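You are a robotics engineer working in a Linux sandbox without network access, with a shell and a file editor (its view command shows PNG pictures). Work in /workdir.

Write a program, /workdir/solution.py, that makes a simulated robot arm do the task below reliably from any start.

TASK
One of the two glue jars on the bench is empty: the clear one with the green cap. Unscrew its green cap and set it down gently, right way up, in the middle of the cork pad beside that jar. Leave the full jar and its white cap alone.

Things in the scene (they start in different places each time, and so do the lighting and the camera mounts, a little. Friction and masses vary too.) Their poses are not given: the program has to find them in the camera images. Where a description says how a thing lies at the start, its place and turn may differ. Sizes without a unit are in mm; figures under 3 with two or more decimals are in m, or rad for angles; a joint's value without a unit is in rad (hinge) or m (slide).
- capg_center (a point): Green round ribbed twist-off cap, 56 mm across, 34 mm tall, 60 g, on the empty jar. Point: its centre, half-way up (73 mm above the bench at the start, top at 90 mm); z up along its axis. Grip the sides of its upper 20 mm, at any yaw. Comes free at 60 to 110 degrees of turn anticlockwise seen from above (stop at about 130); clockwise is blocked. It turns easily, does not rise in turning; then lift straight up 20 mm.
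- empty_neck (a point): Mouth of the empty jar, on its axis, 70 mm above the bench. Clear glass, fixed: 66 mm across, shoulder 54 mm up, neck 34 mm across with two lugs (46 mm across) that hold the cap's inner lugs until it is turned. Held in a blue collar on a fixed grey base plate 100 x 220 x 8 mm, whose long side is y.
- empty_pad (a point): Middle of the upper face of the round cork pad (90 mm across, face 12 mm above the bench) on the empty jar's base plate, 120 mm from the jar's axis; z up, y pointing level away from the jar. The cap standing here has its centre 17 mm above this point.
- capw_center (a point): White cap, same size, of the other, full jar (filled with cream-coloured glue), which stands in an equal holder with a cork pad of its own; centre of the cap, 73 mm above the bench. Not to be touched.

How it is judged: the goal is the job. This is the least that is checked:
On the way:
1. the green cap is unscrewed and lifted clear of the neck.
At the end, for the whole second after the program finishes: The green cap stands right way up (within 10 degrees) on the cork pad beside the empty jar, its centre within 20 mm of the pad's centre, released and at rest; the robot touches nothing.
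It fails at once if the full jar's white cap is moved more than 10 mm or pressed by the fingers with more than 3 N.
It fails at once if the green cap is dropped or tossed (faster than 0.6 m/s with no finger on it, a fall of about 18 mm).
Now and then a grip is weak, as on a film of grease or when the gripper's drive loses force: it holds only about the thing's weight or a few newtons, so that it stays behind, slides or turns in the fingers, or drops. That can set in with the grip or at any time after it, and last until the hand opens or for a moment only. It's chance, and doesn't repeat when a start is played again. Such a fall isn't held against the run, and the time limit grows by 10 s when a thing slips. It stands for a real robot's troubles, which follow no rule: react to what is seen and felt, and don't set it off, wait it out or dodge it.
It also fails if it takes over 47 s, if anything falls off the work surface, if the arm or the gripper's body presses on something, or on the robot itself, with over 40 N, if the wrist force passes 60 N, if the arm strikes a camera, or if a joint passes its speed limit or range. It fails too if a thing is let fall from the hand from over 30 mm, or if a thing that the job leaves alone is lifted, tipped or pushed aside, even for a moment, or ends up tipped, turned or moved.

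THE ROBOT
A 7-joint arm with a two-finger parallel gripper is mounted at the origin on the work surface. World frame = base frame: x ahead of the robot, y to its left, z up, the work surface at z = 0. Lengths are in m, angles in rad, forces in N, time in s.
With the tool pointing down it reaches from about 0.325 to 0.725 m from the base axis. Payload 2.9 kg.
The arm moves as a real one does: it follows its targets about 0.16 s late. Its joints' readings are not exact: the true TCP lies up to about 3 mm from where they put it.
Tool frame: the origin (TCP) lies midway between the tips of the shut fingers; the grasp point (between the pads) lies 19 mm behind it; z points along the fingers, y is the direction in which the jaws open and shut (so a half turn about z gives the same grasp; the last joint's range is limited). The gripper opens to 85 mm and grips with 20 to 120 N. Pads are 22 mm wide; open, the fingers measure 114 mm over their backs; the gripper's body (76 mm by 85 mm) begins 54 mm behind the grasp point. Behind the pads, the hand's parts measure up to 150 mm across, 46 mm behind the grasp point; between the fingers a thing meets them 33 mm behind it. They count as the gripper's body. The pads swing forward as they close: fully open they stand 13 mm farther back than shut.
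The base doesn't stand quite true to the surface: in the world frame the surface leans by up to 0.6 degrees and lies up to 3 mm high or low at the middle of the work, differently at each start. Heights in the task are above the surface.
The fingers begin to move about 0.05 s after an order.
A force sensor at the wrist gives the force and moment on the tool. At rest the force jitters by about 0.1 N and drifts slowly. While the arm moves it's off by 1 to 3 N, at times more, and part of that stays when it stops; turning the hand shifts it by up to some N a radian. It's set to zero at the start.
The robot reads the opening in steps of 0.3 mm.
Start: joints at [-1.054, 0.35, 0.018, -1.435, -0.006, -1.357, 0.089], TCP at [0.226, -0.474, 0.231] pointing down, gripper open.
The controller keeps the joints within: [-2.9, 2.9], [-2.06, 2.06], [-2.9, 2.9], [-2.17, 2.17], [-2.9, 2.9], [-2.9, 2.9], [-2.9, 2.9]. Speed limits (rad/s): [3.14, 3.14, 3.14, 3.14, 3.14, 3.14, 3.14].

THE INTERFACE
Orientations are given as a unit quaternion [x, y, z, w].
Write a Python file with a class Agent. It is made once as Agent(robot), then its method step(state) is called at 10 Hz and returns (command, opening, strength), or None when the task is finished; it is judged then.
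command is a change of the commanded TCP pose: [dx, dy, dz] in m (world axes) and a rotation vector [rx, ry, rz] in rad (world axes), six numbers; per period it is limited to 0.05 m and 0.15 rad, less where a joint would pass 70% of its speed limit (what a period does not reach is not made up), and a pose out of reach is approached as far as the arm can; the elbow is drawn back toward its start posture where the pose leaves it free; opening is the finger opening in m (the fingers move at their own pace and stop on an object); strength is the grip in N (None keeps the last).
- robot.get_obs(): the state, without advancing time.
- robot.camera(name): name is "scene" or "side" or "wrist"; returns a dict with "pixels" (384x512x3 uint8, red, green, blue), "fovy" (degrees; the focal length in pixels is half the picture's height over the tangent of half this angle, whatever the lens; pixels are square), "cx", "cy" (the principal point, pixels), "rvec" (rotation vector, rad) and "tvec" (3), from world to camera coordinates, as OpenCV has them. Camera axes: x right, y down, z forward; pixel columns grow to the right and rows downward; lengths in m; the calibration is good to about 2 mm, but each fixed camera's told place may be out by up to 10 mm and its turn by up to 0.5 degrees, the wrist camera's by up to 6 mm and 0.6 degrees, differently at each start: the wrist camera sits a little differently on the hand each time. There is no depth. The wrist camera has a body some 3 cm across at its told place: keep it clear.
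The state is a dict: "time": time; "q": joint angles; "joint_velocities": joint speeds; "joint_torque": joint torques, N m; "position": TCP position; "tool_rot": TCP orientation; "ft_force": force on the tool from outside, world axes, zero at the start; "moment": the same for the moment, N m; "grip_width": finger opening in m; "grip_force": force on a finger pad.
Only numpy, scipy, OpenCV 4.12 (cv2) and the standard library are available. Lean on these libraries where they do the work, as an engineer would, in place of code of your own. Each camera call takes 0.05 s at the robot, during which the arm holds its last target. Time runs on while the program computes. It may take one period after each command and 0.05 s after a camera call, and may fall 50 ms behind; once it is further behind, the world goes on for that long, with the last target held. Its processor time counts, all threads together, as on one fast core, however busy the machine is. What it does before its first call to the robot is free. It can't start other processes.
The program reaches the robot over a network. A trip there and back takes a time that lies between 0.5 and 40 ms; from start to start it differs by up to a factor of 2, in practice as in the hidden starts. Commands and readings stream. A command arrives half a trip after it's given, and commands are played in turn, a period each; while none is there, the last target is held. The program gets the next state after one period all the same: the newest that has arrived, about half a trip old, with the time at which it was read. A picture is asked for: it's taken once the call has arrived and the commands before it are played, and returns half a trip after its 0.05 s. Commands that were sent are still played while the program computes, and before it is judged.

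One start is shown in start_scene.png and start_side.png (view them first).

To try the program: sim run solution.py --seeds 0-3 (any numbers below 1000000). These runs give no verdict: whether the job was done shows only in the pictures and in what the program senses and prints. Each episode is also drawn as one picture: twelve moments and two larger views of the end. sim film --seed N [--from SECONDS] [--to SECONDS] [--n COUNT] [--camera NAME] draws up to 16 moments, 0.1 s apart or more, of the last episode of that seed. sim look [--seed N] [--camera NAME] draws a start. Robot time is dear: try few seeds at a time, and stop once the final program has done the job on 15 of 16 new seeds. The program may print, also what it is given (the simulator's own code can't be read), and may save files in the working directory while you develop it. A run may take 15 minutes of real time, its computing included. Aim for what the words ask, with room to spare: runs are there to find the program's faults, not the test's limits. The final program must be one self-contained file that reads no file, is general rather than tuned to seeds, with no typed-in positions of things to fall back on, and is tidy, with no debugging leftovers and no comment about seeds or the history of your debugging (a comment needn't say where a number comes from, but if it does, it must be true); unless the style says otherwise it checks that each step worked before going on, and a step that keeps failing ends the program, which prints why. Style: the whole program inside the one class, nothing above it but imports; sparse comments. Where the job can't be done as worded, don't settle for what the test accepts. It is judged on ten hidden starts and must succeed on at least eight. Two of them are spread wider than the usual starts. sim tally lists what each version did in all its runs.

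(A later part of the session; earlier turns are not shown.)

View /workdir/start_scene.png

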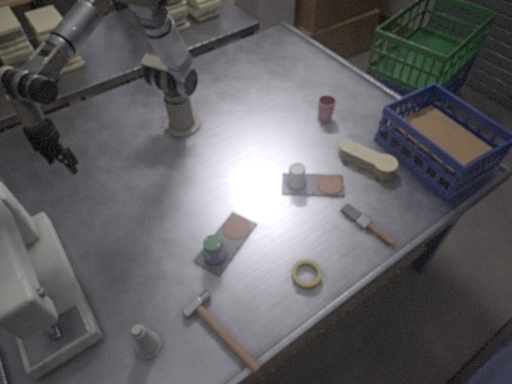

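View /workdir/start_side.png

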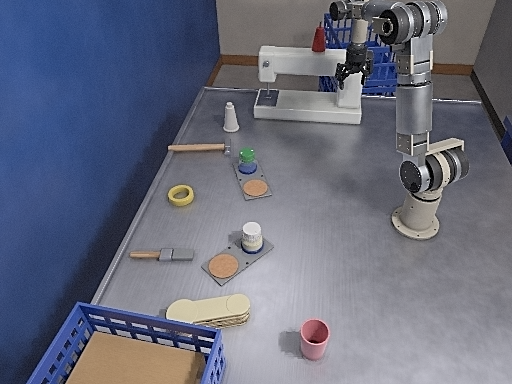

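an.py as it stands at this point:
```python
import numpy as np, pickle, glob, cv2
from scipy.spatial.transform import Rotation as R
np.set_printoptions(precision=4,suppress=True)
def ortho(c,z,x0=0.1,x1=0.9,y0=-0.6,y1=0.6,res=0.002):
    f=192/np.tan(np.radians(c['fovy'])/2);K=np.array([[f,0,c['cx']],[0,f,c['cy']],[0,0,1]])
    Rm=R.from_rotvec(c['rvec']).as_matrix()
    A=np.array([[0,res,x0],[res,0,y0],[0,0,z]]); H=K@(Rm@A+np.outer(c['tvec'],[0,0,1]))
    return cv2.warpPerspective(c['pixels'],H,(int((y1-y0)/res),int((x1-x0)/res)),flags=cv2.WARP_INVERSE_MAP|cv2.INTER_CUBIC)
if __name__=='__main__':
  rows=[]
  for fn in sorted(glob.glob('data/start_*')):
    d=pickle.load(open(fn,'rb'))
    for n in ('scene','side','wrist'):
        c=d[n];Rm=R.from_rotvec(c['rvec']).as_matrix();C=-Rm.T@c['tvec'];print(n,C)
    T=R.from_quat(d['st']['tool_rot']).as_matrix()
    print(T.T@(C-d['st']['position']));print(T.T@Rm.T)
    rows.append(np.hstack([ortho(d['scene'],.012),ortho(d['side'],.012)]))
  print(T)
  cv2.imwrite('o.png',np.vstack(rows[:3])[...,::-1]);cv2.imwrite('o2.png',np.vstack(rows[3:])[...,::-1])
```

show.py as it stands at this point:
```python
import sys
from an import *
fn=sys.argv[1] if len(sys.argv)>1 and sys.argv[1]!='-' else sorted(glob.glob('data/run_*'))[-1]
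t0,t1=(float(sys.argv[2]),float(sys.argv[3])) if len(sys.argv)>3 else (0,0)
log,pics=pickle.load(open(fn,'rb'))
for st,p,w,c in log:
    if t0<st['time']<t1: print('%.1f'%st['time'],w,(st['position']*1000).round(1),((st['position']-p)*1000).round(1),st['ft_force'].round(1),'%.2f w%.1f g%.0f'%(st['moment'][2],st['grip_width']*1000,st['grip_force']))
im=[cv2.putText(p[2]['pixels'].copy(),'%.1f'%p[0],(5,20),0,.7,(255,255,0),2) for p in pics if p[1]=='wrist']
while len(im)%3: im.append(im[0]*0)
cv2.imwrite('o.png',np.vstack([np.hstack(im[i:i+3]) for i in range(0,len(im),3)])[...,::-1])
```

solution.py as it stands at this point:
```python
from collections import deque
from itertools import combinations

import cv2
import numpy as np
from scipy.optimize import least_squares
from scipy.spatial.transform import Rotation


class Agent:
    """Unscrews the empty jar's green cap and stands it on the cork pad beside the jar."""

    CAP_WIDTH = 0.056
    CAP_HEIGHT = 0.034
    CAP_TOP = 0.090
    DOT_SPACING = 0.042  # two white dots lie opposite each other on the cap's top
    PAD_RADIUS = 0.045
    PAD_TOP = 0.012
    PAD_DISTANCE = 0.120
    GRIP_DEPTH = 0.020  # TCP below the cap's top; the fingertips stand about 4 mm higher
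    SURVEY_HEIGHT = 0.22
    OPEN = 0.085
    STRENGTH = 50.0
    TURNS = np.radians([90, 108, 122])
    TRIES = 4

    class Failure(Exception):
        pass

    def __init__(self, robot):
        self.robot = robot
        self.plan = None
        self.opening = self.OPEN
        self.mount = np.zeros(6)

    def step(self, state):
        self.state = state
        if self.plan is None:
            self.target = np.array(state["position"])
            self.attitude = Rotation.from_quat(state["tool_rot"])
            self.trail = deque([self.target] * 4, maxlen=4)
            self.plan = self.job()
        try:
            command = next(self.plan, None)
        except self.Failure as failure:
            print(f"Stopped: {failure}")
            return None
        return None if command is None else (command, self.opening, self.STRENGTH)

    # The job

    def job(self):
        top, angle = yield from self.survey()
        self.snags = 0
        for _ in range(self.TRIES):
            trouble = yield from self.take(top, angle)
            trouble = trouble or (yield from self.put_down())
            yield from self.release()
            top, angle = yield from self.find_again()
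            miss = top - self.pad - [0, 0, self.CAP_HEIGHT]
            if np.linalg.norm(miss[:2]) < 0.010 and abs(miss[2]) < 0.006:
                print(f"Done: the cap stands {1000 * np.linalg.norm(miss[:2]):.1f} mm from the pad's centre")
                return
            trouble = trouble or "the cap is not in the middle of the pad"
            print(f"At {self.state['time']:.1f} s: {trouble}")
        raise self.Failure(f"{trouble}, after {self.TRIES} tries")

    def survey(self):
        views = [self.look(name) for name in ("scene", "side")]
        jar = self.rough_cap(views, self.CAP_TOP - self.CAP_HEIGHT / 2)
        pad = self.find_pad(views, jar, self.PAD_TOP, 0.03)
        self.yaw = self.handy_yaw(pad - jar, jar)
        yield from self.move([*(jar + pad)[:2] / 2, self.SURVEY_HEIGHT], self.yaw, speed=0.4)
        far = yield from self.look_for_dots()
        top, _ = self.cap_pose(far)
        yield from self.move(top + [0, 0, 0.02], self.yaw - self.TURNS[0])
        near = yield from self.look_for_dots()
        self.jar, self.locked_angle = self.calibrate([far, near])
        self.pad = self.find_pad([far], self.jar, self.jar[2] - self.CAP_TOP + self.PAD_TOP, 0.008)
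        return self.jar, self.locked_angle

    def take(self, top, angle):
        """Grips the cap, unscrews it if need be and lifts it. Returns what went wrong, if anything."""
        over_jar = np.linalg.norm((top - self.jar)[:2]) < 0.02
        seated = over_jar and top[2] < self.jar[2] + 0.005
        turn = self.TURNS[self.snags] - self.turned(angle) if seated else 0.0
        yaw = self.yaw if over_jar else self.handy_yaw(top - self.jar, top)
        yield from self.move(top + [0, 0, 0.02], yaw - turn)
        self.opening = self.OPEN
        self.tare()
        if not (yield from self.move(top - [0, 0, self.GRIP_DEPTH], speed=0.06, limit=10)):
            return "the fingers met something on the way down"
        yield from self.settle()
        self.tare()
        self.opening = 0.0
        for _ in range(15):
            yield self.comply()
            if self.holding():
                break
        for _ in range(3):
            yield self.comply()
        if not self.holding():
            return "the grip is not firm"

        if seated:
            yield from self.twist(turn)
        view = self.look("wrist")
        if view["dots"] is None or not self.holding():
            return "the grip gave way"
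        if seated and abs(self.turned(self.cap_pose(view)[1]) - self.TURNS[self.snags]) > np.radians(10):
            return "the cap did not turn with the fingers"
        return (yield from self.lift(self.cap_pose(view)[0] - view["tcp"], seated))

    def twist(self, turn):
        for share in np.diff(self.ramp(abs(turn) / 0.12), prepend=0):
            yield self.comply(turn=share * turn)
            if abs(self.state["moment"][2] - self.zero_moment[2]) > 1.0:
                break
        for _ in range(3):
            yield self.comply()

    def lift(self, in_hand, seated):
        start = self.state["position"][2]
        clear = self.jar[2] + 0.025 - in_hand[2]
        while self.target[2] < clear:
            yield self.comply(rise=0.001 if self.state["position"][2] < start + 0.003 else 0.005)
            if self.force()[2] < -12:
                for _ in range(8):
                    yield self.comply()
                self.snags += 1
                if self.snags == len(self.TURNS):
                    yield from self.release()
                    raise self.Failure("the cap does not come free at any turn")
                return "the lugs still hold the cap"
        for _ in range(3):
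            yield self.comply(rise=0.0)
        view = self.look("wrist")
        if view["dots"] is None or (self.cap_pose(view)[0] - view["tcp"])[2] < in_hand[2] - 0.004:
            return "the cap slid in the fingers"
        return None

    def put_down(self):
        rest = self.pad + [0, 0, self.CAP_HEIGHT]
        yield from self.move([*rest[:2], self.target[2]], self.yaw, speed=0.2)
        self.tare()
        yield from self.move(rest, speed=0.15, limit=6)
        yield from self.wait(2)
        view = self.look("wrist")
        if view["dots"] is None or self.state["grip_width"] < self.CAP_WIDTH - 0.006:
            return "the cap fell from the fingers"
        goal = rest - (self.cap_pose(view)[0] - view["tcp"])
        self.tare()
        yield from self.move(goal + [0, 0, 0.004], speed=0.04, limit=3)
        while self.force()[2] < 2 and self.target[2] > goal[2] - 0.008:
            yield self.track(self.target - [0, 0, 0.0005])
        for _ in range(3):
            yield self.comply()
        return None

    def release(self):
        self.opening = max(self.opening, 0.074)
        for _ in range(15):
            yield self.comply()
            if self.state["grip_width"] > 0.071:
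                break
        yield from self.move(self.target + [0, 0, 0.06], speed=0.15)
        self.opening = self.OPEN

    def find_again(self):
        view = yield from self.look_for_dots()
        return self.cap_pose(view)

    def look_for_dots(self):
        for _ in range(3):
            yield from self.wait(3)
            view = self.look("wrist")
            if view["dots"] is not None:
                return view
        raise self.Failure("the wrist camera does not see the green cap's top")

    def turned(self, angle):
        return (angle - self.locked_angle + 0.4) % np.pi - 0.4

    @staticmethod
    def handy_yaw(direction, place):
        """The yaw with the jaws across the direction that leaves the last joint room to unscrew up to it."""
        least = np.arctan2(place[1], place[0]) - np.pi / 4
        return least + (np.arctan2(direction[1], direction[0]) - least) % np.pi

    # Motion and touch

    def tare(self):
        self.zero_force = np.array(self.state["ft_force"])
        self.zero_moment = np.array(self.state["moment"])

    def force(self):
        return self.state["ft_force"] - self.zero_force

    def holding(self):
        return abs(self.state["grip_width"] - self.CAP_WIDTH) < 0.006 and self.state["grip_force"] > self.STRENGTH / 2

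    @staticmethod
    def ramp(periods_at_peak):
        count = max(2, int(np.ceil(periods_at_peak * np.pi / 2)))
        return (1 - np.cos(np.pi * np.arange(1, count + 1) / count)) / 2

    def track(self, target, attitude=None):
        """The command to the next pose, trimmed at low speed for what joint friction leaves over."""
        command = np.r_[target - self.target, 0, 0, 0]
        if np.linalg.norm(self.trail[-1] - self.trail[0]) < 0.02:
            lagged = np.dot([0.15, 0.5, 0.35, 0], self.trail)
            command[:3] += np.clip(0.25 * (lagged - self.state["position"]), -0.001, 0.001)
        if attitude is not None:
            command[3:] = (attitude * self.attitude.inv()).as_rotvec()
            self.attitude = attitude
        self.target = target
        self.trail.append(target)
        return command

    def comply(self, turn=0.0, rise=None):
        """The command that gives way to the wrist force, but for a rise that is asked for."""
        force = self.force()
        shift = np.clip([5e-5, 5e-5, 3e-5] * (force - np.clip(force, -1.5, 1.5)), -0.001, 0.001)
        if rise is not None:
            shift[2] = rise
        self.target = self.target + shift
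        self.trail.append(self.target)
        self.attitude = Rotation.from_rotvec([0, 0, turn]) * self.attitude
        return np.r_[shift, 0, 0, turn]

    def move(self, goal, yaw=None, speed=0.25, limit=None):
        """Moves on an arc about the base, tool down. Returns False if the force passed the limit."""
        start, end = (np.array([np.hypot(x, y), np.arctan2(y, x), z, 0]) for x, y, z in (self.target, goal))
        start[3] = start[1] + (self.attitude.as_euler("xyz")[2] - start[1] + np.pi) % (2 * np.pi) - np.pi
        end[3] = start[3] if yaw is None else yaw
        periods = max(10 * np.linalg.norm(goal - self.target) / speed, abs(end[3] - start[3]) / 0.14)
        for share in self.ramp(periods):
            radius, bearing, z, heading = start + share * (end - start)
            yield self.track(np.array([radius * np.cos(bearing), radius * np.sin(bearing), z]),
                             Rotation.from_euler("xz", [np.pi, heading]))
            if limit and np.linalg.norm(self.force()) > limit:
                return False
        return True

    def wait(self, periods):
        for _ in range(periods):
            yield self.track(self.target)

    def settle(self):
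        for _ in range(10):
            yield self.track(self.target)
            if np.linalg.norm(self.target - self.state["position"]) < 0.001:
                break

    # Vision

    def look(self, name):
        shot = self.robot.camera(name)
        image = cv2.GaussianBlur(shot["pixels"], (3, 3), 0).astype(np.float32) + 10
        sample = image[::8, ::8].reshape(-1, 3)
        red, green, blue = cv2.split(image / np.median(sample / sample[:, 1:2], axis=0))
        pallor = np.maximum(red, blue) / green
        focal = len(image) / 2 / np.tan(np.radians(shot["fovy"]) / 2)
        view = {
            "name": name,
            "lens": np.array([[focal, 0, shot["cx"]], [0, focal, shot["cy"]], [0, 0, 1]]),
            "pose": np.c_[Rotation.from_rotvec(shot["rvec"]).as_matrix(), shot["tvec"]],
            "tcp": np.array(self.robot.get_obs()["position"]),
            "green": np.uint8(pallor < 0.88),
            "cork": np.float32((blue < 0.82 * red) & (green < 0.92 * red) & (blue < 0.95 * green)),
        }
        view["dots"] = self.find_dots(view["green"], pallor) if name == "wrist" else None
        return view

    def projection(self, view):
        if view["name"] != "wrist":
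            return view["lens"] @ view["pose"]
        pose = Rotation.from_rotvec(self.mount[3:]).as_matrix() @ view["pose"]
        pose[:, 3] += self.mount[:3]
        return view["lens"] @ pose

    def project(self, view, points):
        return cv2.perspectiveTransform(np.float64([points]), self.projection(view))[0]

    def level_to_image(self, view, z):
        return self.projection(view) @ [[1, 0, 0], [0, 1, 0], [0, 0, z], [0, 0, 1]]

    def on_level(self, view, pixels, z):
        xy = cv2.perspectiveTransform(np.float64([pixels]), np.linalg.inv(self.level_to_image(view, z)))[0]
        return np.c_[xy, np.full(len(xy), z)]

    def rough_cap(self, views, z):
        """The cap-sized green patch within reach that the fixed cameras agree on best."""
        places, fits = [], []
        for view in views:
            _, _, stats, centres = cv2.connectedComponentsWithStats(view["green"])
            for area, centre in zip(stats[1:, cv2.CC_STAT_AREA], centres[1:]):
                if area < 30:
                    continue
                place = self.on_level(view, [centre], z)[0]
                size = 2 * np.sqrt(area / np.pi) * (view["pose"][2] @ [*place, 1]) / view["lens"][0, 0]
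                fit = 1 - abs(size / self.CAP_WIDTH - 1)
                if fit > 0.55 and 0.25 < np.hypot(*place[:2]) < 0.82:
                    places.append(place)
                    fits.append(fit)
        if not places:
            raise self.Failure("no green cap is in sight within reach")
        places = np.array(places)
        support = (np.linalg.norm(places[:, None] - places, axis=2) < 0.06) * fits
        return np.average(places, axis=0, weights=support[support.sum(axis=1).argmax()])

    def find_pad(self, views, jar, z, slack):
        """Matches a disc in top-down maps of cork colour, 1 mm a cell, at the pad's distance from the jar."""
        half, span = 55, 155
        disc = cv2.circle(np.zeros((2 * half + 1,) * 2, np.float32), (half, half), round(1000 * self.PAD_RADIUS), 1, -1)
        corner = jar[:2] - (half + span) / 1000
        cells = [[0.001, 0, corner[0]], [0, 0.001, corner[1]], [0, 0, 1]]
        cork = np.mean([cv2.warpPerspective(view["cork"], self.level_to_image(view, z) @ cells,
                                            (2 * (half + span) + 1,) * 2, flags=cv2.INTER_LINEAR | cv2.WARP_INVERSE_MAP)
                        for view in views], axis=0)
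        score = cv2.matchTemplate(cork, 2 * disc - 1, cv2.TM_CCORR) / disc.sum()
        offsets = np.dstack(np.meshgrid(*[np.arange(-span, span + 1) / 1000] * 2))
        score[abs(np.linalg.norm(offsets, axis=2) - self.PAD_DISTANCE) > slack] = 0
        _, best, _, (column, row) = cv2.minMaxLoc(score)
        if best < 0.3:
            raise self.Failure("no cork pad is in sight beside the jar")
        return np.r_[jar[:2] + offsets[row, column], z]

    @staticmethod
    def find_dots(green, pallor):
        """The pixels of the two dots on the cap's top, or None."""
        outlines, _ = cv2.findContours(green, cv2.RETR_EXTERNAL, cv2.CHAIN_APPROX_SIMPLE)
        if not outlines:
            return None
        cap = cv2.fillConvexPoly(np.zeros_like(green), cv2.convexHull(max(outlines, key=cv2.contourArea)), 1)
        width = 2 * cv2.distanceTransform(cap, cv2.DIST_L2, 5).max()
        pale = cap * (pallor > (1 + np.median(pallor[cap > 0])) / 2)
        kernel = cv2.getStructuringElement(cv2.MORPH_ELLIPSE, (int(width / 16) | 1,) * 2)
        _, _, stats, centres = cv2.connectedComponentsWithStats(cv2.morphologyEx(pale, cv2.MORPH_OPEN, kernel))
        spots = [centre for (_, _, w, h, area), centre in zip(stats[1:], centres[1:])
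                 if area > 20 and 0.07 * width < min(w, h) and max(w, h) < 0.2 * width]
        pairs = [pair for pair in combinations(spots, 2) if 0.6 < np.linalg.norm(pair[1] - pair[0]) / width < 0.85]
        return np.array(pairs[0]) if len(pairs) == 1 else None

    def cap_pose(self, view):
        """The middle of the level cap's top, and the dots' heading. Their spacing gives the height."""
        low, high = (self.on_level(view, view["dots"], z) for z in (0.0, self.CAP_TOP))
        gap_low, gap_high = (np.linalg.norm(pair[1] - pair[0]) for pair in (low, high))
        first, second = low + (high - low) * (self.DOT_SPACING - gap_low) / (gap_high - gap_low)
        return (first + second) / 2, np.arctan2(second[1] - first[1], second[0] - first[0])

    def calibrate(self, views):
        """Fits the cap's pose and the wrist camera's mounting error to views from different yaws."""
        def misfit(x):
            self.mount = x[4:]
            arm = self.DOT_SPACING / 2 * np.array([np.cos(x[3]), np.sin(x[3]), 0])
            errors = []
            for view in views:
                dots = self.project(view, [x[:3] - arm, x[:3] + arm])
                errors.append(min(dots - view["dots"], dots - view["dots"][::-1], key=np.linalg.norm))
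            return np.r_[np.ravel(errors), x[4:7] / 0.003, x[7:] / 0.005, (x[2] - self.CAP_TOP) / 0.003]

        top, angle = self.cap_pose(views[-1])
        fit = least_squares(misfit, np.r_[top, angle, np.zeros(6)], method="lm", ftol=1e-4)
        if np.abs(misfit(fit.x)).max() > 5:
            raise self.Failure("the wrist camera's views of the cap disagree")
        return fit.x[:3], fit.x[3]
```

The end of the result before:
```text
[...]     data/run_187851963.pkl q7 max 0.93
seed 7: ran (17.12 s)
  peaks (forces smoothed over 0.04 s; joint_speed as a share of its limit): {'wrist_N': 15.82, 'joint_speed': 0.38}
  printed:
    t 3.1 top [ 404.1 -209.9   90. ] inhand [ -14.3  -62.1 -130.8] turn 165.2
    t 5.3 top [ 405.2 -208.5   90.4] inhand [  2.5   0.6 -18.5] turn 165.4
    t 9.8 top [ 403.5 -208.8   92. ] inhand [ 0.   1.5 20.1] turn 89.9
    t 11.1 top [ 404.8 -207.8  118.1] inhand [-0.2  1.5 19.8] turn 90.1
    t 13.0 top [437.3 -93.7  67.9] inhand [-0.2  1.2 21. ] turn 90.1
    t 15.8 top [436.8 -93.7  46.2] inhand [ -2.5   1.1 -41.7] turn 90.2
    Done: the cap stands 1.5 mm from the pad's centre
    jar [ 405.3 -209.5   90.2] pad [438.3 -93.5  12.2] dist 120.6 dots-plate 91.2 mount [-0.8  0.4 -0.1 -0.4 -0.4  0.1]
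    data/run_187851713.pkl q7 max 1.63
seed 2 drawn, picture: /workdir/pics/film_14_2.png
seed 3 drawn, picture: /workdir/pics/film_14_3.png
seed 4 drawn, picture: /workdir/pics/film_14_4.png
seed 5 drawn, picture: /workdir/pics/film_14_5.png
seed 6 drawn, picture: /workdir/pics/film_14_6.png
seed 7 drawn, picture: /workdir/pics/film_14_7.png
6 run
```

```bash
cd /workdir; cat > peaks.py <<'E'
from an import *
import sys
for fn in sorted(glob.glob('data/run_*'))[-int(sys.argv[1]):]:
    log,pics=pickle.load(open(fn,'rb'));d={}
    for st,p,w,c in log: d[w]=max(d.get(w,0),np.linalg.norm(st['ft_force']))
    print(fn,{k:round(float(v),1) for k,v in d.items() if v>4})
E
python3 peaks.py 6; python3 show.py data/run_187837459.pkl 6.5 16; python3 show.py data/run_187851713.pkl 13 15
python3 - <<'E'
from an import *
rows=[]
for fn in sorted(glob.glob('data/run_*'))[-6:]:
    log,pics=pickle.load(open(fn,'rb'));im=[p[2]['pixels'] for p in pics if p[1]=='wrist']
    rows.append(np.hstack([cv2.resize(im[i],None,fx=.7,fy=.7,interpolation=cv2.INTER_AREA) for i in (0,1,3,-1)]))
cv2.imwrite('o.png',np.vstack(rows)[...,::-1])
E
```

View /workdir/o.png

```text
data/run_187836395.pkl {'take': 8.6, 'take/twist': 15.7, 'take/lift': 7.8, 'put_down': 7.4, 'release': 7.6}
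data/run_187836609.pkl {'take': 5.3, 'take/twist': 4.1, 'put_down': 7.1, 'release': 6.5}
data/run_187837459.pkl {'take': 12.6, 'take/twist': 16.9, 'take/lift': 6.9, 'put_down': 7.1, 'release': 6.7}
data/run_187837953.pkl {'take/twist': 5.4, 'put_down': 6.6, 'release': 6.7}
data/run_187851713.pkl {'take': 13.1, 'take/twist': 16.3, 'take/lift': 6.5, 'put_down': 9.5, 'release': 9.9}
data/run_187851963.pkl {'take': 11.3, 'take/twist': 14.7, 'put_down': 9.7, 'release': 9.3}
6.5 take/move [ 416.2 -370.1   98.9] [ 0.3  0.1 18.9] [ 0.5 -0.5  0.6] 0.01 w84.9 g0
6.6 take/move [ 416.1 -369.8   92.7] [ 0.2  0.4 17.5] [-0.6 -0.3  0.1] -0.01 w84.9 g0
6.7 take/move [ 415.7 -369.7   85.7] [-0.1  0.5 14.2] [ 0.6  0.1 -0.4] 0.00 w84.9 g0
6.8 take/move [ 415.5 -369.7   79.3] [-0.4  0.5 10.1] [ 0.3 -0.1  0.2] -0.00 w84.9 g0
6.9 take/move [ 415.4 -369.7   74.1] [-0.5  0.5  5.8] [-0.  -0.   0.2] -0.01 w84.9 g0
7.0 take/settle [ 415.4 -369.8   70.6] [-0.5  0.4  2.3] [-0.2  0.1  0. ] -0.01 w84.9 g0
7.1 take [ 415.5 -369.9   68.8] [-0.4  0.3  0.5] [-0.  -0.1  0. ] 0.01 w84.9 g0
7.2 take [ 415.6 -370.1   68.2] [-0.3  0.1 -0.2] [-0.3 -0.2  0.2] -0.00 w80.5 g0
7.3 take [ 415.7 -370.1   67.9] [-0.2  0.1 -0.4] [-0.4  0.   0.1] -0.01 w67.1 g0
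7.4 take [ 415.8 -370.4   68.6] [-0.1 -0.2  0.2] [-0.  -0.4  4. ] 0.00 w54.1 g54
7.5 take [ 415.9 -370.5   68.3] [-0.  -0.4 -0.4] [ 0.6  0.2 12.6] -0.02 w54.1 g54
7.6 take [ 415.9 -370.5   68.4] [ 0.  -0.3 -0.7] [ 0.1  0.3 11.6] -0.00 w54.1 g54
7.7 take/twist [ 415.9 -370.5   68.3] [-0.  -0.3 -1. ] [ 0.   0.3 11.5] -0.01 w54.1 g54
7.8 take/twist [ 415.9 -370.5   68.3] [-0.  -0.3 -1.3] [ 0.1  0.3 12. ] -0.01 w54.1 g54
7.9 take/twist [ 415.9 -370.6   68.3] [-0.  -0.4 -1.7] [-0.2  0.3 13.4] -0.01 w54.1 g54
8.0 take/twist [ 416.1 -370.9   68.3] [ 0.2 -0.7 -2.2] [-0.8  1.3 16.9] -0.01 w54.1 g55
8.1 take/twist [ 416.4 -371.3   68.3] [ 0.5 -1.1 -2.6] [ 0.1  0.1 13.9] -0.04 w54.1 g54
8.2 take/twist [ 416.5 -371.3   68.3] [ 0.6 -1.1 -2.9] [ 0.2 -0.1 12.3] -0.02 w54.1 g54
8.3 take/twist [ 416.7 -371.3   68.3] [ 0.8 -1.1 -3.1] [ 0.5 -0.1 11.1] -0.02 w54.1 g54
8.4 take/twist [ 416.8 -371.3   68.3] [ 0.9 -1.1 -3.4] [ 0.8 -0.4  9.7] -0.01 w54.1 g54
8.5 take/twist [ 416.9 -371.2   68.3] [ 1.  -1.  -3.6] [0.8 0.2 9. ] -0.01 w54.1 g54
8.6 take/twist [ 417.  -371.2   68.3] [ 1.1 -1.  -3.8] [ 0.6 -0.5  7.8] -0.02 w54.1 g54
8.7 take/twist [ 417.  -371.2   68.3] [ 1.1 -1.  -4. ] [ 1.  -0.3  6.4] -0.01 w54.1 g54
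8.8 take/twist [ 416.9 -371.2   68.3] [ 1.  -1.  -4.1] [-0.4 -0.5  6.8] 0.00 w54.1 g54
8.9 take/twist [ 416.9 -371.3   68.3] [ 1.  -1.1 -4.2] [-0.2 -0.1  5.4] -0.02 w54.1 g53
9.0 take/twist [ 416.8 -371.4   68.3] [ 0.9 -1.2 -4.3] [-0.5 -0.5  4.8] -0.01 w54.1 g53
9.1 take/twist [ 416.7 -371.3   68.3] [ 0.8 -1.1 -4.4] [-0.1 -1.3  4.1] -0.02 w54.1 g53
9.2 take/twist [ 416.7 -371.2   68.3] [ 0.8 -1.  -4.5] [ 0.3 -0.2  3.9] -0.00 w54.1 g53
9.3 take/twist [ 416.7 -371.2   68.4] [ 0.8 -1.  -4.5] [ 0.3 -0.7  4.2] -0.02 w54.1 g53
9.4 take/twist [ 416.7 -371.1   68.4] [ 0.8 -0.9 -4.5] [ 0.6 -0.2  4.3] -0.01 w54.1 g53
9.5 take/twist [ 416.7 -371.    68.4] [ 0.8 -0.8 -4.6] [ 0.1 -0.9  3.4] -0.01 w54.1 g53
9.6 take/twist [ 416.7 -371.    68.4] [ 0.8 -0.8 -4.6] [ 0.1 -0.9  3.4] -0.01 w54.1 g53
9.7 take/twist [ 416.7 -370.9   68.4] [ 0.8 -0.7 -4.7] [ 0.2 -0.9  3.1] -0.01 w54.1 g53
9.8 take/twist [ 416.6 -370.8   68.4] [ 0.7 -0.6 -4.7] [ 0.3 -0.5  3.1] -0.00 w54.1 g53
9.9 take/twist [ 415.8 -370.4   68.5] [-0.1 -0.2 -4.6] [ 0.  -1.  -0.2] -0.00 w54.1 g53
10.0 take/twist [ 415.5 -370.5   69.1] [-0.5 -0.2 -4.1] [ 3.2 -2.2 -1.2] -0.03 w54.1 g53
10.1 take/lift [ 415.5 -370.1   69.8] [-0.6  0.3 -4.3] [ 5.3 -4.1 -1.9] -0.02 w54.1 g53
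10.3 take/lift [ 415.6 -370.1   70.4] [-0.7  0.3 -4.8] [ 4.6 -3.7 -2.2] -0.01 w54.1 g53
10.4 take/lift [ 415.6 -370.1   71. ] [-0.9  0.4 -5.2] [ 4.  -3.2 -1.8] -0.03 w54.1 g53
10.5 take/lift [ 415.6 -370.2   71.8] [-1.   0.5 -5.3] [ 3.7 -3.3 -1.9] -0.00 w54.1 g53
10.6 take/lift [ 415.6 -370.2   72.7] [-1.1  0.5 -5.4] [ 3.7 -3.3 -1.8] -0.00 w54.1 g53
10.7 take/lift [ 415.6 -370.2   74. ] [-1.2  0.5 -9.1] [ 3.9 -2.6 -1.5] 0.02 w54.1 g53
10.8 take/lift [ 415.6 -370.3   75.8] [ -1.3   0.5 -12.4] [ 3.1 -3.  -1.8] -0.01 w54.1 g53
10.9 take/lift [ 414.9 -370.3   79.4] [ -2.    0.5 -13.7] [ 0.4 -2.7 -0.8] -0.02 w54.1 g53
11.0 take/lift [ 413.5 -370.7   83.8] [ -3.4   0.2 -14.4] [-0.2 -0.2 -0.9] -0.02 w54.1 g53
11.1 take/lift [ 413.8 -371.2   88.9] [-3.1 -0.4 -9.3] [-0.5 -0.1 -0.6] 0.01 w54.1 g53
11.2 take/lift [ 415.1 -371.1   93.8] [-1.7 -0.2 -4.3] [-0.4 -0.2 -0.1] -0.00 w54.1 g53
11.3 take/lift [ 416.5 -370.2   96.3] [-0.4  0.7 -1.9] [-0.4  0.1 -0.3] 0.00 w54.1 g53
11.4 put_down/move [ 417.8 -368.7   97. ] [ 0.6 -1.  -1.1] [-0.1  0.3 -0.8] 0.00 w54.1 g53
11.6 put_down/move [ 417.1 -369.7   97.6] [ -1.  -10.8  -0.5] [-0.4 -0.3 -0.6] -0.01 w54.1 g53
11.7 put_down/move [ 417.3 -369.1   98.3] [ -1.9 -24.    0.2] [-0.2 -0.4 -1.2] -0.01 w54.1 g53
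11.8 put_down/move [ 416.8 -366.6   99.9] [ -3.2 -38.6   1.8] [ 0.4 -0.2 -0.2] -0.00 w54.1 g53
11.8 put_down/move [ 413.6 -358.8   99.4] [ -6.6 -49.7   1.3] [-1.1 -2.4 -0.4] -0.00 w54.1 g53
11.9 put_down/move [ 416.8 -341.2   98.9] [ -2.9 -50.6   0.8] [-0.1 -0.5  0.6] -0.00 w54.1 g53
12.1 put_down/move [ 422.1 -318.7   98.6] [  3.6 -44.6   0.5] [ 0.  -0.2 -0.8] 0.01 w54.1 g53
12.2 put_down/move [ 424.8 -297.    98.8] [  7.5 -35.8   0.6] [ 1.1  1.4 -1. ] -0.00 w54.1 g53
12.2 put_down/move [ 423. -281.   99.] [  6.7 -28.    0.8] [ 0.3 -0.2 -1. ] 0.00 w54.1 g53
12.3 put_down/move [ 421.2 -267.2   98.8] [  5.3 -17.    0.7] [-0.   0.5 -0.4] -0.01 w54.1 g53
12.4 put_down/move [ 418.4 -258.    98.6] [ 2.5 -7.8  4.1] [-0.   0.4 -0.6] -0.01 w54.1 g53
12.6 put_down/move [ 416.4 -253.2   98.1] [ 0.5 -3.  13.4] [-0.1 -0.1 -0.7] -0.01 w54.1 g53
12.7 put_down/move [ 415.9 -251.8   96. ] [-0.  -1.6 24.8] [-0.5 -0.1 -0.6] -0.00 w54.1 g53
12.8 put_down/move [ 416.5 -252.    91.6] [ 0.6 -1.8 33.8] [0.5 0.  0.4] -0.01 w54.1 g53
12.8 put_down/move [ 416.  -251.6   80.3] [ 0.1 -1.4 32.4] [-0.2  0.9  0.1] -0.01 w54.1 g53
12.9 put_down/move [ 415.6 -251.3   67.2] [-0.3 -1.1 22.8] [ 0.1 -0.4 -0.7] 0.00 w54.1 g53
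13.1 put_down/wait [ 415.3 -251.    55.8] [-0.6 -0.8 11.5] [ 0.   0.3 -1.1] 0.01 w54.1 g53
13.2 put_down/wait [ 415.1 -250.8   48.9] [-0.8 -0.6  4.5] [-0.  -0.2 -0.9] 0.00 w54.1 g53
13.2 put_down/move [ 415.2 -250.9   46. ] [-0.8 -0.7  2.7] [-0.4  0.3 -0.6] -0.02 w54.1 g53
13.4 put_down/move [ 415.5 -250.7   44.5] [-0.8 -0.7  3.8] [-0.3 -0.2 -0.7] -0.01 w54.1 g53
13.5 put_down/move [ 415.7 -250.5   43.5] [-1.  -0.9  6.4] [-0.3  0.  -0.4] -0.00 w54.1 g53
13.6 put_down/move [ 416.3 -250.4   41.6] [-0.9 -1.   8.1] [-0.4 -0.3 -0.6] 0.01 w54.1 g53
13.7 put_down/move [ 416.5 -249.9   38.6] [-0.9 -0.7  7.8] [-0.4 -0.2 -0.9] 0.00 w54.1 g53
13.8 put_down/move [ 416.8 -249.6   35.4] [-0.8 -0.4  5.6] [-0.1 -0.1 -0.7] -0.01 w54.1 g53
13.9 put_down [ 417.  -249.2   32.7] [-0.5 -0.1  3.4] [-0.1  0.  -0.8] -0.00 w54.1 g53
14.0 put_down [ 417.2 -249.1   31.2] [-0.3  0.   2.3] [-0.4 -0.2 -0.9] -0.00 w54.1 g53
14.1 put_down [ 417.3 -249.1   30.3] [-0.3  0.1  1.9] [ 0.1 -0.  -0.8] 0.00 w54.1 g53
14.2 put_down [ 417.2 -249.    29.6] [-0.4  0.1  1.7] [-0.2 -0.  -0.8] -0.00 w54.1 g53
14.3 put_down [ 417.  -248.9   28.8] [-0.5  0.2  1.4] [ 0.1  0.2 -0.9] 0.00 w54.1 g53
14.4 put_down [ 416.8 -248.8   28.1] [-0.7  0.3  1.2] [-0.  -0.1 -0.6] 0.00 w54.1 g53
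14.5 put_down [ 416.7 -248.7   27.4] [-0.9  0.4  1. ] [-0.1 -0.  -0.8] -0.00 w54.1 g53
14.6 put_down [ 416.4 -248.6   26.7] [-1.1  0.5  0.8] [-0.1  0.2 -0.6] -0.00 w54.1 g53
14.7 put_down [ 416.2 -248.5   26. ] [-1.4  0.7  0.6] [ 0.1  0.2 -0.8] -0.00 w54.1 g53
14.8 put_down [ 416.6 -248.7   25.8] [-0.9  0.4  1. ] [-0.3  0.1 -0.8] 0.02 w54.1 g53
14.9 put_down [ 417.7 -249.2   25.8] [ 0.2 -0.1  1.4] [-0.4  0.  -0.6] 0.01 w54.1 g53
15.0 put_down [ 418.2 -249.5   25.7] [ 0.7 -0.4  1.8] [-0.6  0.2  0.6] 0.01 w54.1 g53
15.1 put_down [ 418.7 -249.8   25.6] [ 1.1 -0.7  1.7] [-1.4  0.5  2.6] 0.03 w54.1 g53
15.2 put_down [ 418.9 -250.    25.5] [ 1.3 -0.9  1.4] [-1.7  0.9  5.6] 0.03 w54.1 g54
15.3 put_down [ 418.9 -250.1   25.4] [ 1.3 -0.9  1.2] [-2.   0.9  6.7] 0.05 w54.1 g54
15.4 release [ 418.9 -250.    25.5] [ 1.3 -0.9  1.1] [-1.9  0.8  6.4] 0.04 w54.1 g54
15.5 release [ 419.  -249.9   25. ] [ 1.5 -0.8  0.6] [-0.5  0.4 -0.1] -0.01 w58.8 g0
15.6 release/move [ 418.8 -249.6   24.8] [ 1.3 -0.5 -2.6] [-0.6  0.3  0.4] 0.00 w72.8 g0
15.7 release/move [ 418.7 -249.6   24.8] [  1.2  -0.5 -10.8] [-0.5  0.3 -0. ] 0.00 w74.0 g0
15.8 release/move [ 418.8 -249.7   25.4] [  1.3  -0.6 -22.3] [-0.1  0.3  0. ] 0.00 w74.0 g0
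15.9 release/move [ 417.3 -249.    29.6] [ -0.2   0.1 -31.5] [-0.2  0.7 -0.5] 0.01 w74.0 g0
13.2 put_down/move [437.5 -94.4  46.1] [-0.8 -0.7  3.1] [-0.6 -0.  -0.6] -0.00 w54.1 g53
13.2 put_down/move [437.6 -94.   45.1] [-0.8 -0.1  5.5] [-0.4  0.  -0.7] 0.01 w54.1 g53
13.3 put_down/move [437.9 -93.8  43.4] [-0.5  0.5  7.6] [-0.3 -0.4 -0.5] 0.01 w54.1 g53
13.4 put_down/move [438.2 -93.8  40.9] [-0.2  0.7  8.5] [-0.1 -0.2 -0.5] -0.01 w54.1 g53
13.6 put_down/move [438.1 -93.8  37.7] [-0.3  0.8  7.6] [-0.4 -0.4 -1. ] -0.00 w54.1 g53
13.7 put_down/move [438.1 -94.   34.6] [-0.3  0.7  5.3] [-0.7 -0.5 -0.9] -0.00 w54.1 g53
13.8 put_down [438.2 -94.2  32. ] [-0.3  0.5  3.3] [-0.5 -0.3 -1.1] 0.01 w54.1 g53
13.8 put_down [438.3 -94.3  30.5] [-0.2  0.3  2.3] [-0.4 -0.1 -0.9] -0.00 w54.1 g53
13.9 put_down [438.2 -94.4  29.6] [-0.2  0.3  1.8] [-0.7 -0.2 -1. ] 0.01 w54.1 g53
14.1 put_down [438.1 -94.5  28.8] [-0.4  0.2  1.6] [-0.3 -0.2 -1. ] -0.00 w54.1 g53
14.2 put_down [437.9 -94.6  28.1] [-0.5  0.1  1.4] [-0.5 -0.2 -0.8] -0.00 w54.1 g53
14.2 put_down [437.8 -94.7  27.5] [-0.7 -0.   0.8] [-0.9 -0.4  2.1] 0.02 w54.1 g53
14.3 put_down [437.7 -94.8  27.3] [-0.7 -0.1  0.4] [-1.2 -0.1  7.5] 0.02 w54.1 g54
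14.4 put_down [437.7 -94.9  27.3] [-0.7 -0.2  0. ] [-1.1  0.2  9.5] 0.01 w54.1 g54
14.6 release [437.6 -94.8  27.3] [-0.8 -0.1 -0.3] [-0.8  0.1  9.8] 0.00 w54.1 g54
14.7 release [437.  -94.6  26.8] [-1.4  0.1 -0.8] [-1.  -0.2 -0.3] 0.02 w57.6 g0
14.8 release/move [436.  -94.4  26.4] [-2.5  0.3 -4.1] [-0.2 -0.3 -0.1] 0.01 w71.6 g0
14.8 release/move [436.6 -94.5  26.8] [ -1.9   0.2 -12. ] [-0.2 -0.4 -0. ] -0.00 w74.0 g0
14.9 release/move [438.2 -94.7  28. ] [ -0.3  -0.  -22.8] [-0.  -0.4 -0.1] -0.00 w74.0 g0
```

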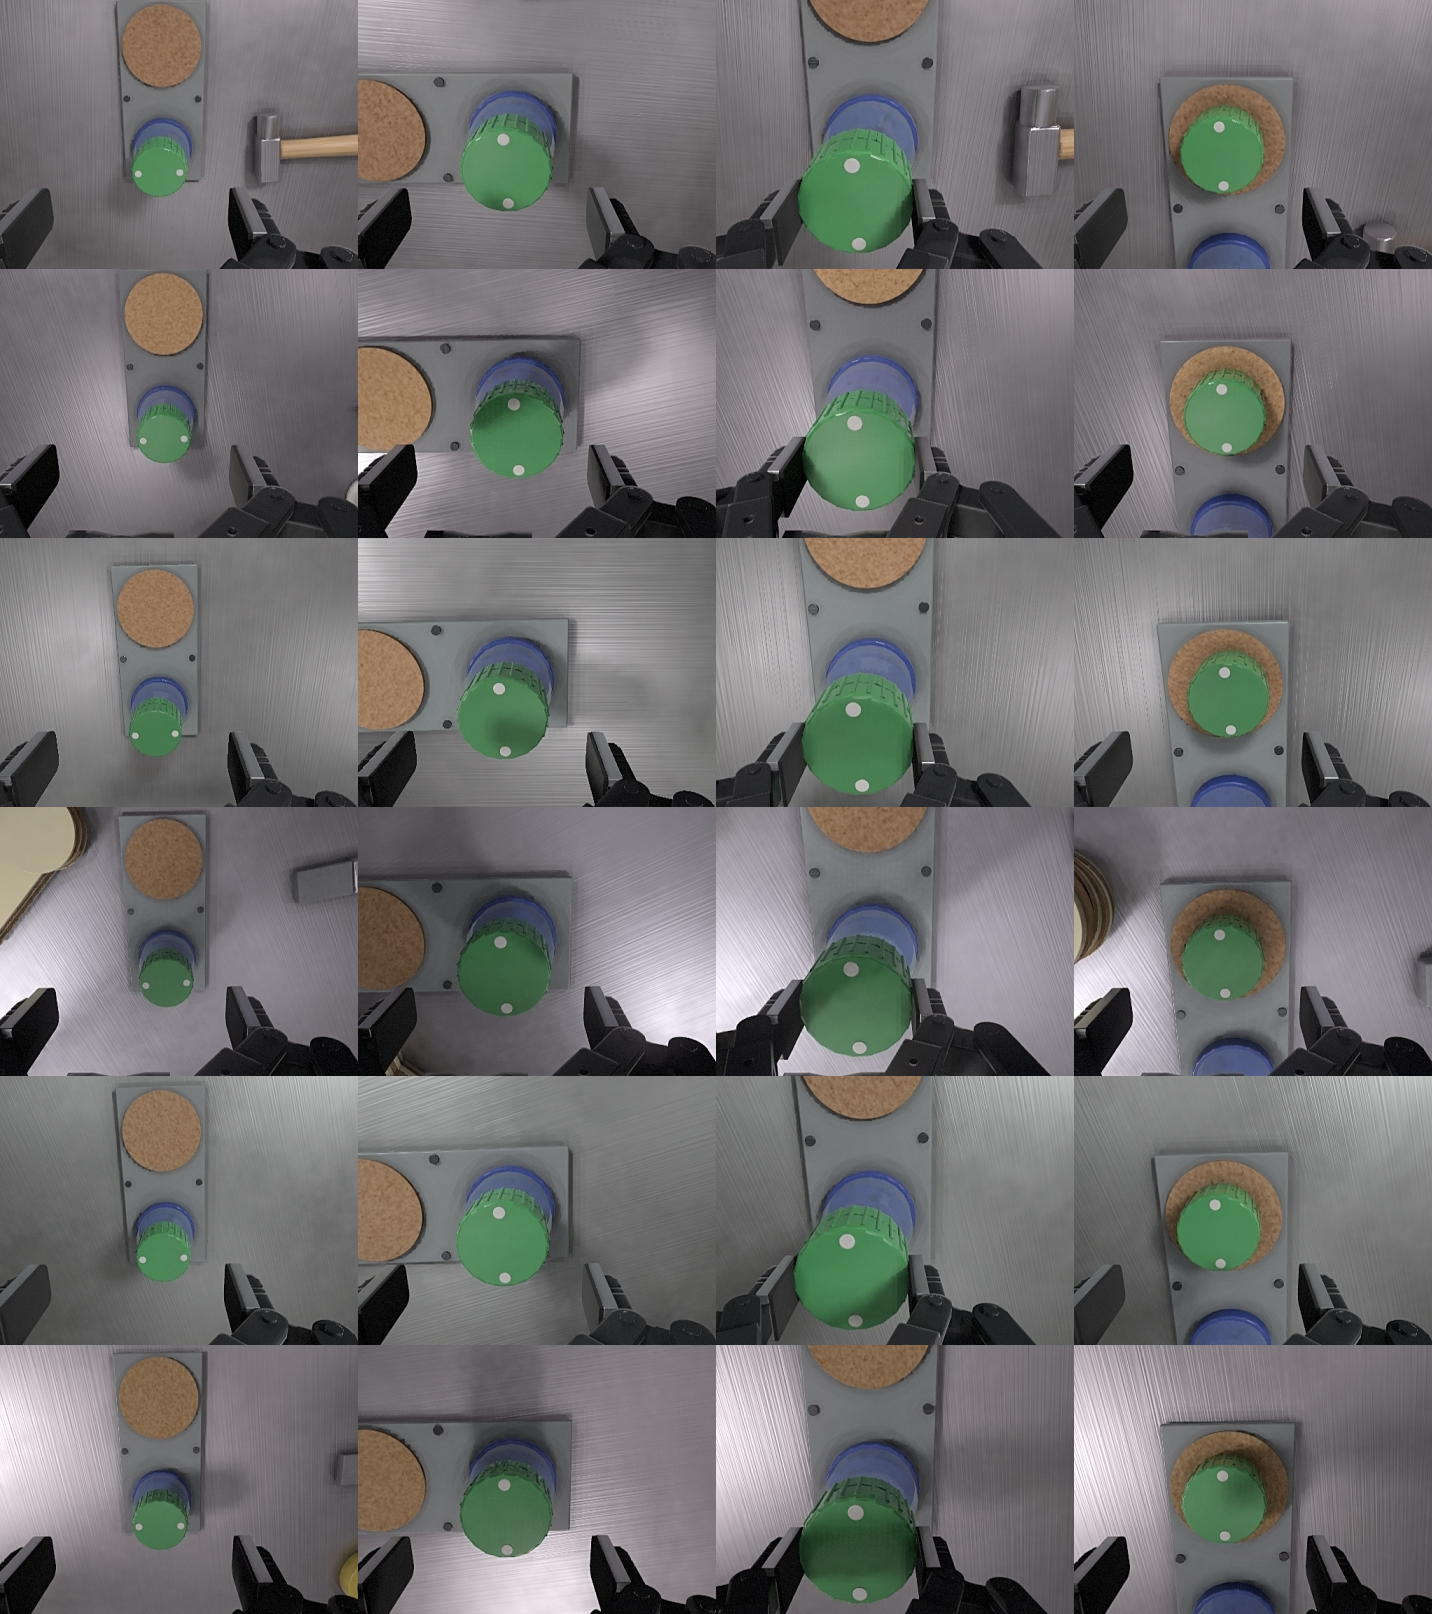

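```bash
cd /workdir; python3 - <<'E'
s=open('solution.py').read()
a=s.index("    def take("); b=s.index("    def turned")
s=s[:a]+'''    def take(self, top, angle):
        """Grips the cap, unscrews it if need be and lifts it. Returns what went wrong, if anything."""
        over_jar = np.linalg.norm((top - self.jar)[:2]) < 0.02
        seated = over_jar and top[2] < self.jar[2] + 0.005
        turn = self.TURNS[self.snags] - self.turned(angle) if seated else 0.0
        yaw = self.yaw if over_jar else self.handy_yaw(top - self.jar, top)
        yield from self.move([*top[:2], max(top[2], self.jar[2]) + 0.02], yaw - turn)
        self.tare()
        if not (yield from self.move(top - [0, 0, self.GRIP_DEPTH], speed=0.07, until=lambda: self.pushed(8))):
            return "the fingers met something on the way down"
        yield from self.settle()
        if not (yield from self.close()):
            return "the grip is not firm"
        if seated:
            yield from self.twist(turn)
        angle = self.look_in_hand()
        if angle is None or not self.firm():
            return "the grip gave way"
        if seated and abs(self.turned(angle) - self.TURNS[self.snags]) > np.radians(10):
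            return "the cap did not turn with the fingers"
        return (yield from self.lift())

    def close(self):
        self.tare()
        self.opening = 0.0
        for _ in range(12):
            yield self.comply()
            if self.firm():
                break
        for _ in range(3):
            yield self.comply()
        return self.firm()

    def twist(self, turn):
        for share in np.diff(self.ramp(abs(turn) / 0.12), prepend=0):
            yield self.comply(turn=share * turn)
            if abs(self.state["moment"][2] - self.zero_moment[2]) > 0.8 or self.pushed(35):
                break
        for _ in range(3):
            yield self.comply()

    def lift(self):
        start, gripped = np.array(self.state["position"]), self.in_hand
        clear = self.jar[2] + 0.025 - gripped[2]
        while self.target[2] < clear and self.firm():
            yield self.comply(rise=0.001 if self.state["position"][2] < start[2] + 0.003 else 0.005)
            if self.force()[2] < -12:
                for _ in range(6):
                    yield self.comply()
                self.snags = (self.snags + 1) % len(self.TURNS)
                return "the lugs still hold the cap"
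        for _ in range(3):
            yield self.comply(rise=0.0)
        if self.look_in_hand() is None or not self.firm() or self.in_hand[2] < gripped[2] - 0.004:
            yield from self.lower(start + gripped)
            return "the cap slipped while being lifted"
        return None

    def put_down(self):
        rest = self.pad + [0, 0, self.CAP_HEIGHT]
        yield from self.move([*rest[:2], self.target[2]], self.yaw, speed=0.2, until=self.lost)
        self.tare()
        yield from self.move(rest, speed=0.15, until=lambda: self.lost() or self.pushed(6))
        yield from self.wait(2)
        self.look_in_hand()
        yield from self.lower(rest)
        return "the cap fell from the fingers" if self.lost() else None

    def lower(self, rest):
        """Brings the cap's top down toward the point rest until the cap is felt to stand."""
        goal = rest - self.in_hand
        self.tare()
        yield from self.move(goal + [0, 0, 0.004], speed=0.04, until=lambda: self.lost() or self.pushed(4))
        while not self.lost() and self.force()[2] < 1.5 and self.target[2] > goal[2] - 0.008:
            yield self.track(self.target - [0, 0, 0.0004])
        for _ in range(3):
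            yield self.comply()

    def release(self):
        self.opening = max(self.opening, 0.074)
        for _ in range(15):
            yield self.comply()
            if self.state["grip_width"] > 0.071:
                break
        else:
            raise self.Failure("the fingers do not open")
        yield from self.move([*self.target[:2], max(self.target[2] + 0.03, self.jar[2] + 0.025)], speed=0.15)
        self.opening = self.OPEN

    def find_again(self):
        view = yield from self.look_for_dots()
        if view is None:
            yield from self.move([*(self.jar + self.pad)[:2] / 2, self.SURVEY_HEIGHT], self.yaw)
            yield from self.wait(2)
            place = self.rough_cap([self.look(name) for name in ("scene", "side", "wrist")], 0.03)
            yield from self.move([*place[:2], self.jar[2] + 0.06])
            view = yield from self.look_for_dots()
        if view is None:
            raise self.Failure("the cap's top is not in sight: it may have tipped over")
        return self.cap_pose(view)

    def look_for_dots(self):
        for _ in range(2):
            yield from self.wait(3)
            view = self.look("wrist")
            if view["dots"] is not None:
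                return view
        return None

    def look_in_hand(self):
        """Notes where the cap's top is from the TCP. Returns the dots' heading, or None if unseen."""
        view = self.look("wrist")
        if view["dots"] is None:
            return None
        top, angle = self.cap_pose(view)
        self.in_hand = top - view["tcp"]
        return angle

'''+s[b:]
a=s.index("    def holding("); b=s.index("    @staticmethod\n    def ramp")
s=s[:a]+'''    def pushed(self, limit):
        return np.linalg.norm(self.force()) > limit

    def firm(self):
        return abs(self.state["grip_width"] - self.CAP_WIDTH) < 0.006 and self.state["grip_force"] > self.STRENGTH / 2

    def lost(self):
        return self.state["grip_width"] < self.CAP_WIDTH - 0.006 or self.in_hand[2] < 0

'''+s[b:]
s=s.replace("speed=0.25, limit=None):","speed=0.25, until=None):").replace("Returns False if the force passed the limit.","Returns False if until() cut the move short.")
s=s.replace('''            if limit and np.linalg.norm(self.force()) > limit:
                return False
''','').replace('''        for share in self.ramp(periods):
''','''        for share in self.ramp(periods):
            if until and until():
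                return False
''')
s=s.replace("[5e-5, 5e-5, 3e-5] * (force","6e-5 * (force").replace("STRENGTH = 50.0","STRENGTH = 40.0").replace("[90, 108, 122]","[88, 105, 72]")
s=s.replace('''        far = yield from self.look_for_dots()
''','''        far = yield from self.look_for_dots()
        if far is None:
            raise self.Failure("the wrist camera does not find the green cap")
''').replace('''        near = yield from self.look_for_dots()
''','''        near = yield from self.look_for_dots()
        if near is None:
            raise self.Failure("the wrist camera lost sight of the green cap")
''')
open('solution.py','w').write(s)
E
cat > faketail.py <<'E'

Base2 = Agent
class Agent(Base2):
    fired=0
    def step(s, st):
        c=super().step(st)
        if c is None: return c
        w=s.where()
        if not s.fired and hasattr(s,'pad'):
            off=np.linalg.norm((st['position']-s.jar)[:2]); z=st['position'][2]-s.jar[2]+.02
            if COND: s.fired=1; print('FAKE at',st['time'],off,z)
        if 0<s.fired<=NSTEP:
            s.fired+=1; return c[0],0.058,c[2]
        return c
E
cat > fake.sh <<'E'
(cat solution.py devtail.py; sed "s/COND/$1/; s/NSTEP/$2/" faketail.py) > fake.py; sim run fake.py --seeds $3
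E
bash fake.sh "w.startswith('put_down') and off>0.012" 3 8; python3 show.py -
```

View /workdir/o.png

```text
seed 8: ran (18.27 s)
  peaks (forces smoothed over 0.04 s; joint_speed as a share of its limit): {'wrist_N': 11.37, 'joint_speed': 0.39}
  printed:
    t 3.6 top [426.9 101.9  90.9] inhand [   3.9  -41.5 -129.5] turn -165.2
    t 5.8 top [426.8 104.   91.4] inhand [  1.4   2.9 -18.3] turn -165.4
    t 10.2 top [426.  102.   92.2] inhand [-1.1  1.3 19.7] turn 87.5
    t 11.4 top [426.6 104.5 117.3] inhand [-1.4  1.2 19.5] turn 87.9
    FAKE at 11.875 0.016703789982219084 0.029609487229718855
    t 12.6 no dots
    t 14.2 no dots
    t 14.6 no dots
    t 15.6 no dots
    t 16.6 no dots
    t 16.9 no dots
    Stopped: the cap's top is not in sight: it may have tipped over
    jar [427.8 103.2  90.6] pad [399.8 219.2  12.6] dist 119.3 dots-plate 91.1 mount [-0.9  0.9 -0.3 -0.8 -0.5 -0. ]
    data/run_187905933.pkl q7 max 1.36
seed 8 drawn, picture: /workdir/pics/film_15_8.png
1 run
```

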